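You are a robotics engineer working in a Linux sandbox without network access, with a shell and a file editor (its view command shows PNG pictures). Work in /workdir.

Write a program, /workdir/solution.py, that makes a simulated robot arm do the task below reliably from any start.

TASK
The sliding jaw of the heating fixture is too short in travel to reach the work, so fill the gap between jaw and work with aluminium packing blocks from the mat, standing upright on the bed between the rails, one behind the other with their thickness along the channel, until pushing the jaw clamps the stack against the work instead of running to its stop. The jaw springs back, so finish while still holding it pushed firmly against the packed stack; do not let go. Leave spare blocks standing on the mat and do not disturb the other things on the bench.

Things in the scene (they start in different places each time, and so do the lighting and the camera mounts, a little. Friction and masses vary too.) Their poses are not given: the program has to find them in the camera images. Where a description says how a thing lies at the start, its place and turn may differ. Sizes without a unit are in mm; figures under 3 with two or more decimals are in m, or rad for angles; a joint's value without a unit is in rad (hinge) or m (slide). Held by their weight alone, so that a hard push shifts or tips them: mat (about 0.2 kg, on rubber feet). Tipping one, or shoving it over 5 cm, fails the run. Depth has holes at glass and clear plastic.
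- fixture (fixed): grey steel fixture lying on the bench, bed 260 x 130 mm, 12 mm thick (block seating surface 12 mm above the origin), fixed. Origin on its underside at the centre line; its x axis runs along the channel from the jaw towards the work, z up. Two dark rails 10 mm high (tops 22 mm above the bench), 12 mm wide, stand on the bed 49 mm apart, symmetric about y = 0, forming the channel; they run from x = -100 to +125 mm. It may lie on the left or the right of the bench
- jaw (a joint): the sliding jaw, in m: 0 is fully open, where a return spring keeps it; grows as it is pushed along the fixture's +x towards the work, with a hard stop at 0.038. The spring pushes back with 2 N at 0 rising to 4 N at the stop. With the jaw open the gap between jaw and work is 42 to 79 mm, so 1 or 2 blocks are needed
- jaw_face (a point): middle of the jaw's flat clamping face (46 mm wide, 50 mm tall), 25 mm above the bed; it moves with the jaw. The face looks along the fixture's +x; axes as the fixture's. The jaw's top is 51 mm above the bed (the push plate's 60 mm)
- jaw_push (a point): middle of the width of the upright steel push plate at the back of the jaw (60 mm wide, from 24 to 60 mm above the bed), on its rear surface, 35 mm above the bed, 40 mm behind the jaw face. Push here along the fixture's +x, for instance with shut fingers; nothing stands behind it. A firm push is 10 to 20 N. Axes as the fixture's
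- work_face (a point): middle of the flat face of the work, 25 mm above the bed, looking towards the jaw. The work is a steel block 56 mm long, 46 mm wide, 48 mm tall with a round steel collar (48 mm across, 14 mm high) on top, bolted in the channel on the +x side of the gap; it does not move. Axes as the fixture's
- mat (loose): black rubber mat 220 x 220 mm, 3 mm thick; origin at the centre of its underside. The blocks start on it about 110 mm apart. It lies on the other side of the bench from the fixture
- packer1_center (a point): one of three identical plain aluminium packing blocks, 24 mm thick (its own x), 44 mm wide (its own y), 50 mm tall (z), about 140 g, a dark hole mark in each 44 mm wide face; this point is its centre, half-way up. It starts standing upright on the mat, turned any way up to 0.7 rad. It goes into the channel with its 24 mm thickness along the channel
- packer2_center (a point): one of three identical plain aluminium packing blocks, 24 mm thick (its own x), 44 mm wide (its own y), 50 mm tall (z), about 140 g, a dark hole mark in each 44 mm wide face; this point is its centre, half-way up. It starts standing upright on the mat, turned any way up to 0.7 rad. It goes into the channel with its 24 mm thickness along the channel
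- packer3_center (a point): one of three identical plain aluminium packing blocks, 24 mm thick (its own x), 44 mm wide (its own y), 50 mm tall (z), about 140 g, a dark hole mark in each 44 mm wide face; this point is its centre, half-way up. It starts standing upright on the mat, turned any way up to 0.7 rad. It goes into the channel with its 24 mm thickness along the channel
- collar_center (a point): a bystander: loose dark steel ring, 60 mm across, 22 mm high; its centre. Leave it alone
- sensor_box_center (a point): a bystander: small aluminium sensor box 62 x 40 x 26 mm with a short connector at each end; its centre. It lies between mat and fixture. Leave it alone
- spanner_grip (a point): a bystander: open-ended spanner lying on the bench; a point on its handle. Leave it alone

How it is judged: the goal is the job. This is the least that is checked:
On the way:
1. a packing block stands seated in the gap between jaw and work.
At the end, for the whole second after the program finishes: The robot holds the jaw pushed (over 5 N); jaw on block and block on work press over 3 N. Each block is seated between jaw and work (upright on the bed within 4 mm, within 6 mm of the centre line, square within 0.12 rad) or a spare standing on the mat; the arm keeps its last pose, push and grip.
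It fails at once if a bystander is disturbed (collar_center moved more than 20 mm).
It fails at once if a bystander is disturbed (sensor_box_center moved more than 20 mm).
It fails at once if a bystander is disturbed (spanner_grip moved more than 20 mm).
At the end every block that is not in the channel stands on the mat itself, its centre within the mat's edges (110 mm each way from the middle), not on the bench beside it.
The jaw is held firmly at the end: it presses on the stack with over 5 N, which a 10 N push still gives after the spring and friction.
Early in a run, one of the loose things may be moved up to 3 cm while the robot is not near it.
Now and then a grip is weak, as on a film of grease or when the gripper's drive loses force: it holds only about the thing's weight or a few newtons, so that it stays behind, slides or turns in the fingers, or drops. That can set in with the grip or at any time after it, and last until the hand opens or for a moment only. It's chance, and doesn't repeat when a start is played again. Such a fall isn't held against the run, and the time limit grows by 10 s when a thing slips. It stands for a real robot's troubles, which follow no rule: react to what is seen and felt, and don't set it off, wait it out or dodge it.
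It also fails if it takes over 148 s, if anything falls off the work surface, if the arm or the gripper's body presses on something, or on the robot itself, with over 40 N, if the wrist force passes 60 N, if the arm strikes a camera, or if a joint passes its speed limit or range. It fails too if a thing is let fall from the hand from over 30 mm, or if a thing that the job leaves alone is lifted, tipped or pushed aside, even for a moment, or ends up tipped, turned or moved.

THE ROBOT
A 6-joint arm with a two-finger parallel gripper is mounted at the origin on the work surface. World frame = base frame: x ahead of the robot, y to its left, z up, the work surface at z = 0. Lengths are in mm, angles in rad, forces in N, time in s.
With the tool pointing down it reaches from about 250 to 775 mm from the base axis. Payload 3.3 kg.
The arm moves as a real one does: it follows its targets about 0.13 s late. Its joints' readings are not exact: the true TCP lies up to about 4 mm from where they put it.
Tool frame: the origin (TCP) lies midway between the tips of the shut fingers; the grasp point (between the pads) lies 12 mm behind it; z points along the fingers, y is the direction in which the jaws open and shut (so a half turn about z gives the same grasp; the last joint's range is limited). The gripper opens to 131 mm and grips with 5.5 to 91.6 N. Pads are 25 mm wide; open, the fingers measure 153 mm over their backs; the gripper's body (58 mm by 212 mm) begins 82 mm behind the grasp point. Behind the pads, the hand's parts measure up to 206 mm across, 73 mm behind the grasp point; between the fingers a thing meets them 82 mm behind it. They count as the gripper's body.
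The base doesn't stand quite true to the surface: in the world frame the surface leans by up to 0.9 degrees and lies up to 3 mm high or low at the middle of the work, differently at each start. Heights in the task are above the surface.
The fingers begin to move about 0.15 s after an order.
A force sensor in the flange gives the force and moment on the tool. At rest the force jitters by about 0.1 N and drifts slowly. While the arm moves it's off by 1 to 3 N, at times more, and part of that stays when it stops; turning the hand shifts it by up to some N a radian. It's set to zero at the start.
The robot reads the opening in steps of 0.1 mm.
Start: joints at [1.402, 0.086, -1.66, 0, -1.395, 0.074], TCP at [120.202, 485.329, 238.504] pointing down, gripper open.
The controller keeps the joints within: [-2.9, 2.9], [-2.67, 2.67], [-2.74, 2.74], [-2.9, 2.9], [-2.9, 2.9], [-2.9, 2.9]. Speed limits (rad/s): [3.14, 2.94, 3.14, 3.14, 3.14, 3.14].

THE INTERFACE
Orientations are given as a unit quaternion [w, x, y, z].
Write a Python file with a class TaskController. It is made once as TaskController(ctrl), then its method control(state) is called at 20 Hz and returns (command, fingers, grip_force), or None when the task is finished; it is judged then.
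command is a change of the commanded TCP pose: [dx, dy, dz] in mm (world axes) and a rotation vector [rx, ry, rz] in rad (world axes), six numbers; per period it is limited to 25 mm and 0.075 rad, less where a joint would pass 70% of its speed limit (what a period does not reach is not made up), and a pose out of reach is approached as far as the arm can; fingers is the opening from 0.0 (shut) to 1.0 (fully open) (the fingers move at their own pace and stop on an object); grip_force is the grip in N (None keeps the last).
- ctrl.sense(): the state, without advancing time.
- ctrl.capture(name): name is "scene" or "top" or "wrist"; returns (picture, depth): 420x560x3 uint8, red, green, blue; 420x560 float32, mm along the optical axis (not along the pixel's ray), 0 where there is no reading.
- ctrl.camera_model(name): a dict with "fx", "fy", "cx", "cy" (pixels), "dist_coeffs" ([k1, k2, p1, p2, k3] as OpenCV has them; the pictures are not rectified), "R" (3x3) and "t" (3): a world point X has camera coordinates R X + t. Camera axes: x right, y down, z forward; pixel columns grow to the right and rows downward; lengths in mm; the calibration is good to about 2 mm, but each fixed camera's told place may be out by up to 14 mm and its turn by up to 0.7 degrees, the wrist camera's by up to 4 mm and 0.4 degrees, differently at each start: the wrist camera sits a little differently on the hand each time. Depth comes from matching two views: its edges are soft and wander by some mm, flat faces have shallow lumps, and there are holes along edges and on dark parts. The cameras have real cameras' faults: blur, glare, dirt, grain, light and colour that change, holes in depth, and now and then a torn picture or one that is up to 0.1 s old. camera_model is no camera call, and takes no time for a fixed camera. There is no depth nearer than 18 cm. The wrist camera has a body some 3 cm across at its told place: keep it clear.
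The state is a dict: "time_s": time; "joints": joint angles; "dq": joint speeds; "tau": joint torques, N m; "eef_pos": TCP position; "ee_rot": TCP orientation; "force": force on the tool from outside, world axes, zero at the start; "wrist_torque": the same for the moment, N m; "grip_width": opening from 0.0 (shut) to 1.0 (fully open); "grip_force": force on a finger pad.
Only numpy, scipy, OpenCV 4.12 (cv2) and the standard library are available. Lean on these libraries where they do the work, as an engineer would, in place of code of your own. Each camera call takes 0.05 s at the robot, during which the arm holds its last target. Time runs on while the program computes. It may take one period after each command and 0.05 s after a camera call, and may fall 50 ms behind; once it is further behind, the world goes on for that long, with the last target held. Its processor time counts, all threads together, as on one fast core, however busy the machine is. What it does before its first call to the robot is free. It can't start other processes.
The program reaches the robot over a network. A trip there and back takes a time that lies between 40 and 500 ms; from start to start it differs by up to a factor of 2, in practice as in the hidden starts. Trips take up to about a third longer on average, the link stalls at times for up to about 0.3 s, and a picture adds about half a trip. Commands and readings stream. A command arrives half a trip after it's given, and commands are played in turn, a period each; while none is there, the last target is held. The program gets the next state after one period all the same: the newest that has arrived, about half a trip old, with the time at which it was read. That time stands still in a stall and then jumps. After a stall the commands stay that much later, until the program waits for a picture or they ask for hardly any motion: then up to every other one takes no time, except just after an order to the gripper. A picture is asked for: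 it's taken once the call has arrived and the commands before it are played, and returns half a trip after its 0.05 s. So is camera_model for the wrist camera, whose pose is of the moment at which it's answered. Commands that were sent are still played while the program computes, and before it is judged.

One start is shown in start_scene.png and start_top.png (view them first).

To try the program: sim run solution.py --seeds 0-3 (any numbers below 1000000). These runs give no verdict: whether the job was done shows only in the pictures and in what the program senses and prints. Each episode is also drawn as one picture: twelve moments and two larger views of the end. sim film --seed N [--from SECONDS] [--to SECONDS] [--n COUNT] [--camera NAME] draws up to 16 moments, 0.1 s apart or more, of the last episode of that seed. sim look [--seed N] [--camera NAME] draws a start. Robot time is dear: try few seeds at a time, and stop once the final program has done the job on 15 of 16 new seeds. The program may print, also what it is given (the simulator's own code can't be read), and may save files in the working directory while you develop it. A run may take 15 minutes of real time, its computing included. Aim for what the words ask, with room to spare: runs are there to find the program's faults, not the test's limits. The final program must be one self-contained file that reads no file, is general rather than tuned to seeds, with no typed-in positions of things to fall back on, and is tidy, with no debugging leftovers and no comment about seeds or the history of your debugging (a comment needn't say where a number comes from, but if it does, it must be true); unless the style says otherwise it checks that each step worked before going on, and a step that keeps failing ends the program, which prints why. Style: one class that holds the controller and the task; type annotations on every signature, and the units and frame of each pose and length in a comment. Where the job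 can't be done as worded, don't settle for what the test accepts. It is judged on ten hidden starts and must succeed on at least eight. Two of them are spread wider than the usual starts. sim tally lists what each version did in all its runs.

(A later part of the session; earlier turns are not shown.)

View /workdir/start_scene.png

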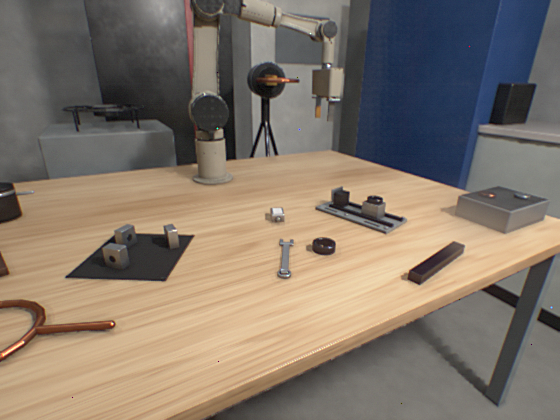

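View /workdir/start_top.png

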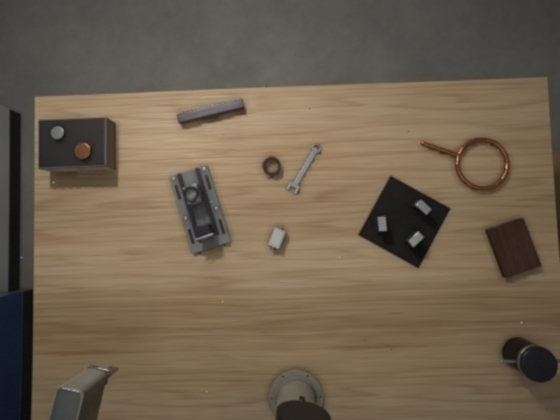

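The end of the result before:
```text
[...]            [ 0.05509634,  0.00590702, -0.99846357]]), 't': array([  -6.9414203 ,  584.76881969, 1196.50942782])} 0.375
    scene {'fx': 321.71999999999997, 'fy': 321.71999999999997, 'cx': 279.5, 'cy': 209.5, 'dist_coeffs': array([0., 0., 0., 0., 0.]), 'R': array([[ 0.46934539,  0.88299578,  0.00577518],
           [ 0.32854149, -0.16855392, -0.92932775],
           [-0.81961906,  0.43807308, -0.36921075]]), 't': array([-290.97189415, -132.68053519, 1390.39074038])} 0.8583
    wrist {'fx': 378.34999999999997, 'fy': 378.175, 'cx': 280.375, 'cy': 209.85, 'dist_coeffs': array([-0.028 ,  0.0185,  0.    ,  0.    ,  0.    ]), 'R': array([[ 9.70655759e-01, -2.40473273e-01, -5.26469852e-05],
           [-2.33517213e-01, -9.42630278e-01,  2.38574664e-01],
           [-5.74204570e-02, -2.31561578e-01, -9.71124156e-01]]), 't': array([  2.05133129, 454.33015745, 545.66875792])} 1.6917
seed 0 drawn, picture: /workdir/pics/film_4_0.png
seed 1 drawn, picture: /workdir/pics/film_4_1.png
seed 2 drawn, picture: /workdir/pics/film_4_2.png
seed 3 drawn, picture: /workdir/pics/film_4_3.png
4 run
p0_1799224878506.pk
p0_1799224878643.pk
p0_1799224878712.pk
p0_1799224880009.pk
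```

```bash
cd /workdir; cat > v0.py <<'E'
import pickle,glob,numpy as np,cv2
from scipy.spatial.transform import Rotation as Ro
np.set_printoptions(precision=4,suppress=True)
def cloud(d,m):
    v,u=np.mgrid[:420,:560]
    K=np.array([[m['fx'],0,m['cx']],[0,m['fy'],m['cy']],[0,0,1]])
    r=cv2.undistortPoints(np.stack([u,v],-1).reshape(-1,1,2).astype(np.float32),K,m['dist_coeffs']).reshape(420,560,2)
    P=np.dstack([r*d[...,None],d]); return (P-m['t'])@m['R']
def hv(d,m,lo=-10,hi=80):
    z=cloud(d,m)[...,2]
    h=cv2.applyColorMap(np.clip((z-lo)/(hi-lo)*255,0,255).astype(np.uint8),cv2.COLORMAP_TURBO); h[d==0]=0; return h
if __name__=='__main__':
  rows=[]
  for f in sorted(glob.glob('d/p0*')):
    o=pickle.load(open(f,'rb')); st=o['st']; m=o['wrist'][2]
    Rt=Ro.from_quat(st['ee_rot'],scalar_first=True).as_matrix()
    print(Rt, Rt.T@m['R'].T, Rt.T@(-m['R'].T@m['t']-st['eef_pos']))
    rows.append(np.hstack([hv(*o['top'][1:]),o['wrist'][0][...,::-1],hv(*o['wrist'][1:])]))
  cv2.imwrite('m.png',np.vstack(rows))
E
python3 v0.py
```

View /workdir/m.png

View /workdir/pics/film_4_0.png

```text
[[ 0.2404  0.9707 -0.0003]
 [ 0.9707 -0.2404 -0.0008]
 [-0.0009 -0.     -1.    ]] [[-0.     -0.9713 -0.2377]
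 [ 1.     -0.     -0.    ]
 [ 0.     -0.2377  0.9713]] [  71.461    -1.9774 -183.5146]
[[ 0.2404  0.9707 -0.0003]
 [ 0.9707 -0.2404 -0.0009]
 [-0.0009 -0.     -1.    ]] [[-0.     -0.9713 -0.2377]
 [ 1.     -0.     -0.    ]
 [ 0.     -0.2377  0.9713]] [  71.4624   -1.9686 -183.5122]
[[ 0.2404  0.9707 -0.0003]
 [ 0.9707 -0.2404 -0.0009]
 [-0.0009 -0.     -1.    ]] [[-0.     -0.9713 -0.2377]
 [ 1.     -0.     -0.    ]
 [ 0.     -0.2377  0.9713]] [  71.4632   -1.9857 -183.5142]
[[ 0.2404  0.9707 -0.0003]
 [ 0.9707 -0.2404 -0.0008]
 [-0.0009 -0.0001 -1.    ]] [[-0.0001 -0.9713 -0.2377]
 [ 1.     -0.0001 -0.    ]
 [ 0.     -0.2377  0.9713]] [  71.4606   -1.9888 -183.4908]
```

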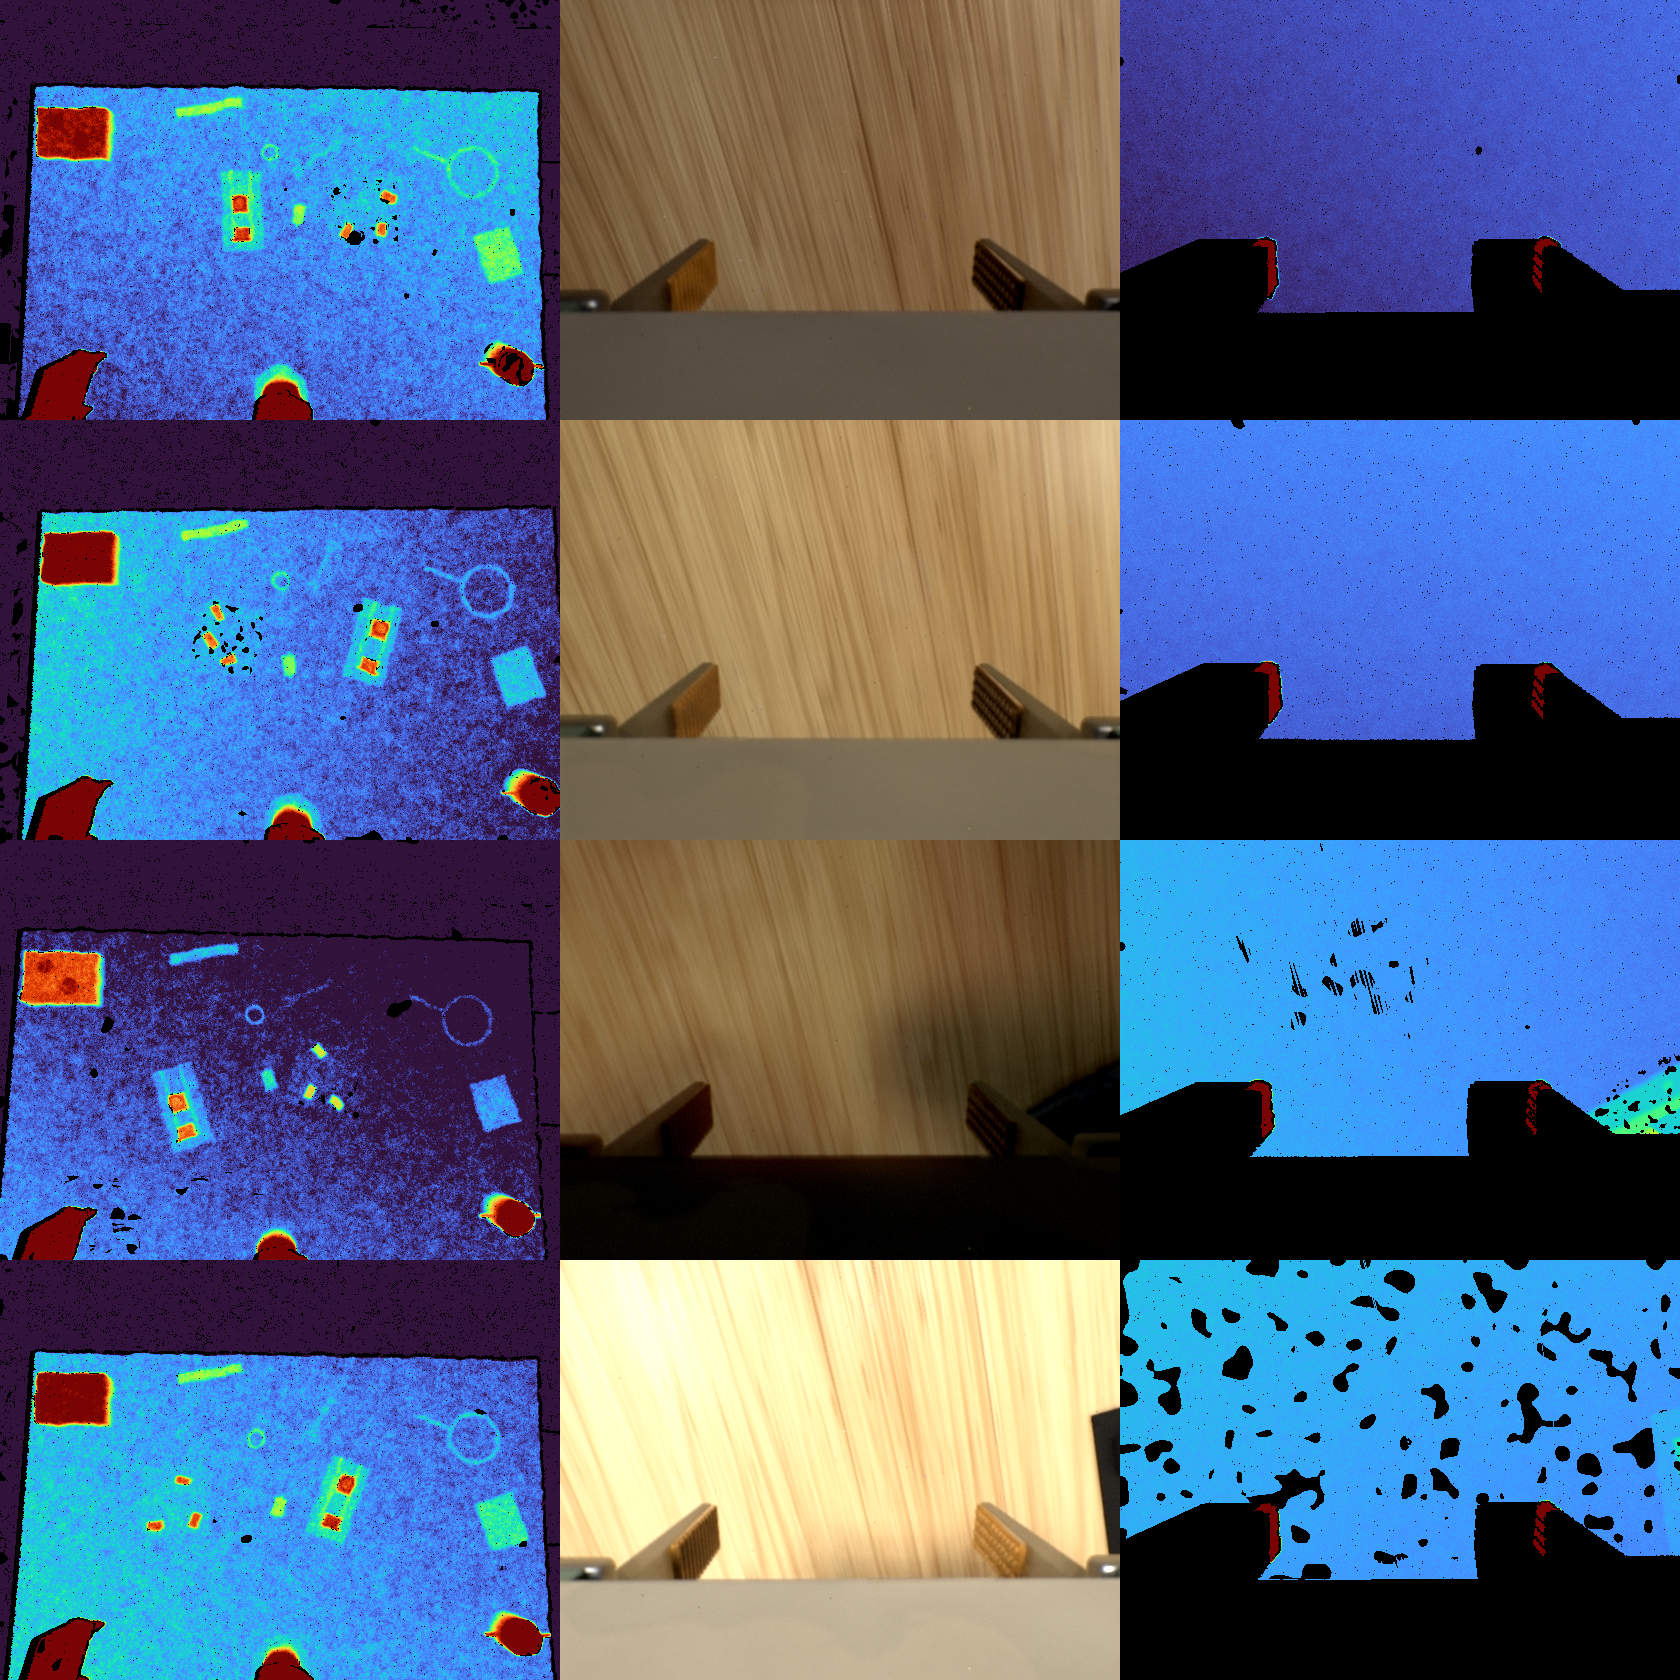

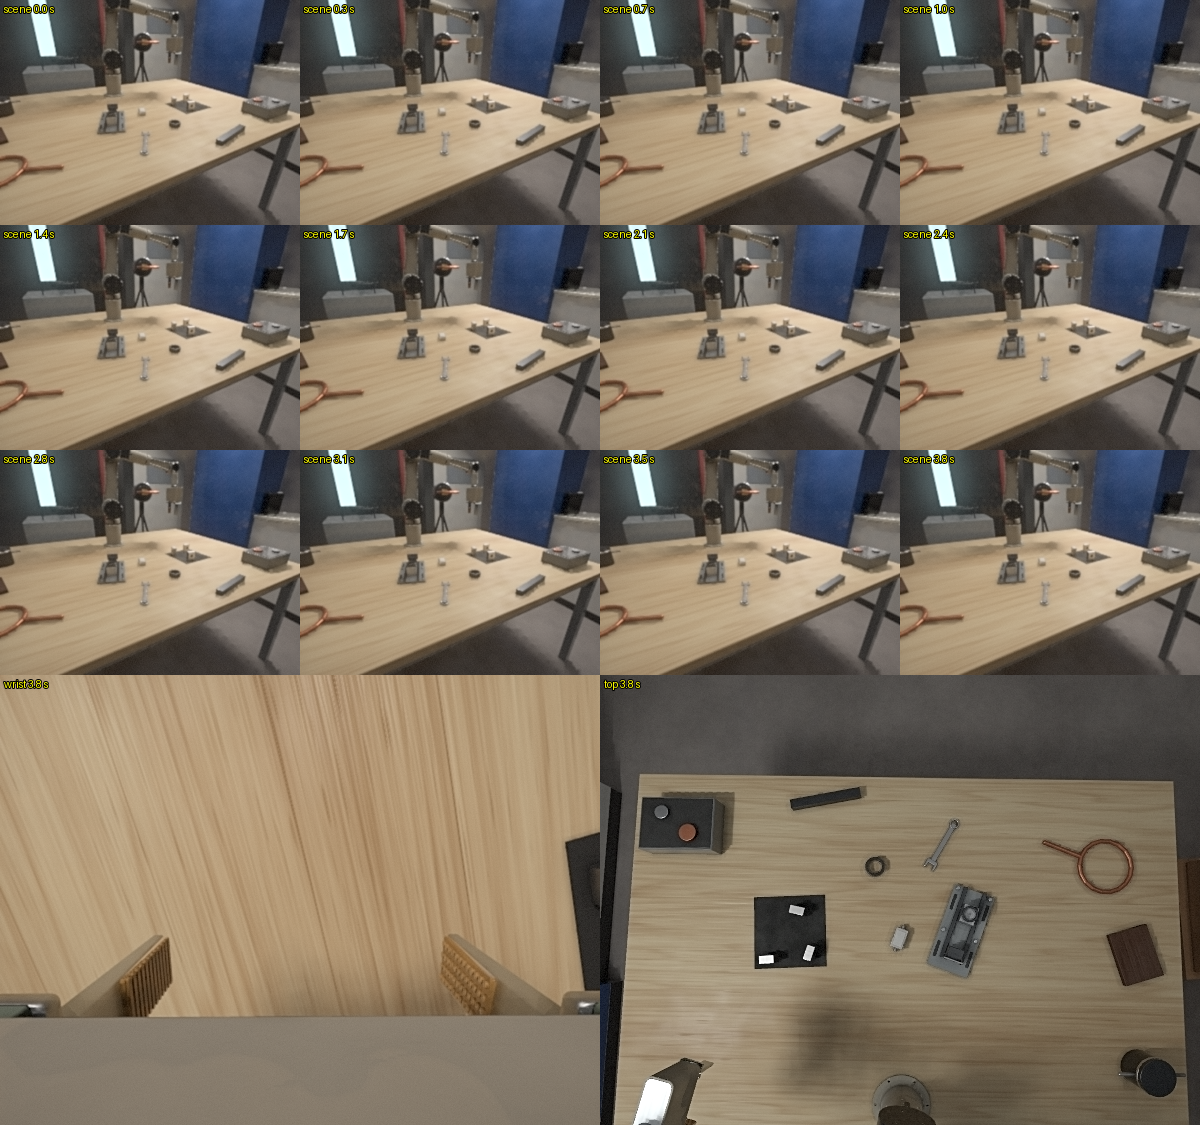

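```bash
cd /workdir; cat > probe1.py <<'E'
import numpy as np, pickle, time, cv2
from scipy.spatial.transform import Rotation as Ro
def cloud(d,m):
    v,u=np.mgrid[:420,:560]
    K=np.array([[m['fx'],0,m['cx']],[0,m['fy'],m['cy']],[0,0,1]])
    r=cv2.undistortPoints(np.stack([u,v],-1).reshape(-1,1,2).astype(np.float32),K,m['dist_coeffs']).reshape(420,560,2)
    P=np.dstack([r*d[...,None],d]); return (P-m['t'])@m['R']
def down(yaw): return Ro.from_euler('z',yaw)*Ro.from_euler('x',np.pi)
def coarse(d,m):
    P=cloud(d,m); ok=(d>0)&(P[...,0]>250)&(P[...,0]<800)&(abs(P[...,1])<520)
    Q=P[ok]; A=np.c_[Q[:,:2],np.ones(len(Q))]; w=abs(Q[:,2])<40
    for t in (15,8,6):
        c=np.linalg.lstsq(A[w],Q[w,2],rcond=None)[0]; w=abs(A@c-Q[:,2])<t
    h=P[...,2]-P[...,:2]@c[:2]-c[2]
    mk=cv2.morphologyEx((ok&(h>38)).astype(np.uint8),cv2.MORPH_CLOSE,np.ones((3,3)))
    n,l=cv2.connectedComponents(mk); B=[]
    for i in range(1,n):
        k=(l==i)&ok
        if k.sum()>30: B.append((k.sum(),P[k].mean(0)))
    B.sort(key=lambda b:-b[0]); print(B)
    f=sorted([B[0][1],B[1][1]],key=lambda p:p[0])
    return (f[0]+f[1])/2,np.arctan2(*(f[1]-f[0])[1::-1]),np.mean([b[1] for b in B[2:5]],0)
class TaskController:
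    def __init__(s, ctrl):
        s.c=ctrl; s.g=s.run(); s.log=[]; s.f=1.0; s.views=[]
    def control(s, st):
        s.st=st; c=next(s.g,None)
        if c is None:
            pickle.dump((s.views,s.log),open(f'd/p1_{int(time.time()*1000)}.pk','wb')); return None
        s.p=s.p+c[:3]; s.r=Ro.from_rotvec(c[3:])*s.r
        s.log.append((st,s.p.copy(),s.r.as_quat(),s.f))
        return c,s.f,40
    def go(s,p,yaw):
        d=np.array(p)-s.p; a=yaw-s.yaw; s.yaw=yaw
        n=int(max(np.linalg.norm(d)/18,abs(a)/.07,4)*1.5)+1
        u=np.linspace(0,1,n+1); u=u*u*(3-2*u)
        for k in np.diff(u): yield np.r_[d*k,0,0,a*k]
        for i in range(14): yield np.zeros(6)
        print(round(s.st['time_s'],2),(s.st['eef_pos']-s.p).round(2),s.st['force'].round(2),s.st['joints'].round(2))
    def shot(s,n):
        s.views.append((n,*s.c.capture(n),s.c.camera_model(n),s.c.sense()))
    def run(s):
        s.p=s.st['eef_pos'].copy(); s.r=Ro.from_quat(s.st['ee_rot'],scalar_first=True)
        x=s.r.as_matrix()[:,0]; s.yaw=np.arctan2(x[1],x[0])
        s.shot('top'); f,a,m=coarse(*s.views[0][2:4])
        for b,z in ((a+np.pi/2,130),(a,130),(a-np.pi/2,130)):
            yield from s.go([f[0]-55*np.cos(b),f[1]-55*np.sin(b),z],b); s.shot('wrist')
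        s.f=0
        yield from s.go(s.p+[0,0,1],s.yaw); yield from s.go(s.p+[0,0,1],s.yaw); s.shot('wrist'); s.shot('scene');s.f=1
        for b in (0,):
            yield from s.go([m[0]-60*np.cos(b),m[1]-60*np.sin(b),180],b); s.shot('wrist')
            yield from s.go([m[0]-60*np.cos(b),m[1]-60*np.sin(b),110],b); s.shot('wrist')
E
sim run probe1.py --seeds 1-4; cat > v1.py <<'E'
from v0 import *
for j,f in enumerate(sorted(glob.glob('d/p1*'))):
    V,L=pickle.load(open(f,'rb'))
    W=[v for v in V if v[0]=='wrist']
    t=[np.vstack([v[1][...,::-1],hv(v[2],v[3])]) for v in W]
    cv2.imwrite(f'm{j}.png',np.vstack([np.hstack(t[:3]),np.hstack(t[3:])]))
E
python3 v1.py
```

View /workdir/m0.png

View /workdir/m2.png

```text
seed 1: ran (21.26 s, 0.16 s of it while the program computed)
  peaks (forces smoothed over 0.04 s; joint_speed as a share of its limit): {'wrist_N': 2.49, 'joint_speed': 0.55}
  printed:
    [(np.int64(297), array([435.45847767, 319.51402841,  56.25490228])), (np.int64(237), array([348.10398887, 291.44493324,  55.98121081])), (np.int64(94), array([ 440.87103997, -162.57614137,   40.02469712])), (np.int64(92), array([ 599.48191512, -108.87419514,   38.21267844])), (np.int64(91), array([473.48825043, -80.13494195,  42.94399062]))]
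    2.8 [-0.93  0.15  0.84] [1.61 2.76 0.14] [ 0.63  0.12 -1.87  0.   -1.16 -1.25]
    6.12 [1.16 0.03 0.3 ] [-5.04 -0.52 -0.12] [ 0.79  0.03 -1.95  0.   -1.15  0.48]
    9.47 [0.   0.19 0.73] [-8.61  6.63  0.05] [ 0.83  0.21 -1.76  0.   -1.17  2.09]
    11.51 [-0.05  0.15 -0.08] [-8.51  6.38 -0.02] [ 0.83  0.21 -1.76  0.   -1.17  2.09]
    12.57 [0.13 0.13 0.29] [-8.58  6.58  0.32] [ 0.83  0.21 -1.76 -0.   -1.18  2.09]
    16.8 [0.03 1.25 1.37] [-7.01  0.33 -0.04] [-0.17  0.02 -1.86 -0.   -1.27 -0.18]
    18.7 [ 0.97 -0.05  1.47] [-6.49  0.27  0.34] [-0.18  0.09 -1.94 -0.   -1.11 -0.18]
seed 2: ran (23.11 s, 0.07 s of it while the program computed)
  peaks (forces smoothed over 0.04 s; joint_speed as a share of its limit): {'wrist_N': 2.33, 'joint_speed': 0.46}
  printed:
    [(np.int64(305), array([ 599.86500681, -264.36264376,   59.8701594 ])), (np.int64(225), array([ 489.22007823, -230.182271  ,   58.67393199])), (np.int64(118), array([567.9387061 , 254.80919388,  57.08646324])), (np.int64(101), array([655.60054183, 235.4786414 ,  56.83460859])), (np.int64(93), array([507.89513533, 197.58747988,  57.08763081]))]
    4.87 [-0.15  0.6   0.69] [ 0.07 -0.08 -0.02] [-0.45  0.42 -1.49  0.   -1.23 -1.73]
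    8.18 [-0.31 -0.57  0.18] [-2.79 -1.64  0.12] [-0.37  0.27 -1.68  0.   -1.19 -0.07]
    11.49 [0.1  0.25 1.05] [-4.06  1.49 -0.21] [-0.27  0.39 -1.53  0.   -1.22  1.6 ]
    13.36 [-0.05  0.15 -0.07] [-3.67  1.53  0.32] [-0.27  0.39 -1.53 -0.   -1.22  1.6 ]
    14.43 [-0.02  0.16 -0.01] [-3.36  1.69 -0.06] [-0.27  0.39 -1.53 -0.   -1.22  1.6 ]
    18.64 [-0.16 -0.39  0.84] [-2.21 -1.04 -0.  ] [ 0.48  0.28 -1.56 -0.   -1.3   0.48]
    20.71 [0.6  0.61 0.91] [-1.86 -0.98  0.15] [ 0.48  0.34 -1.64  0.   -1.16  0.48]
seed 3: ran (21.92 s, 0.07 s of it while the program computed)
  peaks (forces smoothed over 0.04 s; joint_speed as a share of its limit): {'wrist_N': 2.51, 'joint_speed': 0.56}
  printed:
    [(np.int64(263), array([598.93235284, 126.49086287,  64.60757365])), (np.int64(215), array([503.01371631, 118.51058244,  64.39534412])), (np.int64(112), array([ 628.60741942, -340.8683868 ,   59.06533982])), (np.int64(104), array([ 518.80856283, -208.80395444,   57.32382966])), (np.int64(98), array([ 526.38870036, -319.32074285,   56.51189011]))]
    3.73 [-0.66  0.48  0.72] [-0.77  0.16 -0.19] [ 0.19  0.31 -1.64  0.   -1.2  -1.47]
    7.13 [ 0.99 -0.61  0.14] [ 0.65 -2.37 -0.89] [ 0.3   0.19 -1.78  0.   -1.17  0.22]
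    10.43 [0.04 0.22 0.91] [-2.46 -3.33 -0.52] [ 0.38  0.34 -1.59  0.   -1.2   1.87]
    12.38 [-0.07  0.2  -0.11] [-2.01 -2.9  -0.35] [ 0.38  0.34 -1.59  0.   -1.21  1.87]
    13.47 [0.05 0.08 0.14] [-1.67 -2.82 -0.43] [ 0.38  0.34 -1.59 -0.   -1.21  1.87]
    17.53 [0.81 1.79 2.35] [ 0.2  -2.27 -0.59] [-0.46  0.3  -1.53 -0.   -1.31 -0.46]
    19.5 [ 0.78 -0.02  1.18] [ 0.3  -2.6  -0.04] [-0.46  0.37 -1.6   0.   -1.17 -0.46]
seed 4: ran (23.71 s, 0.07 s of it while the program computed)
  peaks (forces smoothed over 0.04 s; joint_speed as a share of its limit): {'wrist_N': 2.37, 'joint_speed': 0.46}
  printed:
    [(np.int64(286), array([ 666.59020721, -229.31144768,   46.03202011])), (np.int64(220), array([ 559.33718592, -195.31525601,   48.55504658])), (np.int64(111), array([409.56415396, 183.05810424,  39.24149108])), (np.int64(100), array([558.41771416, 220.72278037,  38.27201639])), (np.int64(91), array([524.38094345, 155.00760369,  40.58128846]))]
    4.84 [-0.5   1.01  0.15] [0.18 0.46 0.34] [-0.36  0.53 -1.33  0.   -1.27 -1.62]
    8.44 [-0.49 -1.29 -0.16] [1.29 6.26 0.04] [-0.28  0.39 -1.53  0.   -1.22  0.03]
    11.81 [0.16 0.24 0.98] [7.38 4.49 0.39] [-0.19  0.53 -1.34  0.   -1.27  1.69]
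    13.82 [-0.03  0.13 -0.05] [ 6.98  4.65 -0.13] [-0.19  0.53 -1.34 -0.   -1.27  1.69]
    14.82 [-0.13  0.17 -0.54] [ 7.21  4.56 -0.13] [-0.19  0.53 -1.34 -0.   -1.28  1.69]
    19.26 [ 0.61 -0.03  0.79] [ 0.62  5.01 -0.23] [ 0.48  0.06 -1.81 -0.   -1.27  0.48]
    21.28 [-0.46  0.01  0.91] [0.32 5.35 0.15] [ 0.48  0.13 -1.9   0.   -1.12  0.48]
seed 1 drawn, picture: /workdir/pics/film_8_1.png
seed 2 drawn, picture: /workdir/pics/film_8_2.png
seed 3 drawn, picture: /workdir/pics/film_8_3.png
seed 4 drawn, picture: /workdir/pics/film_8_4.png
4 run
```

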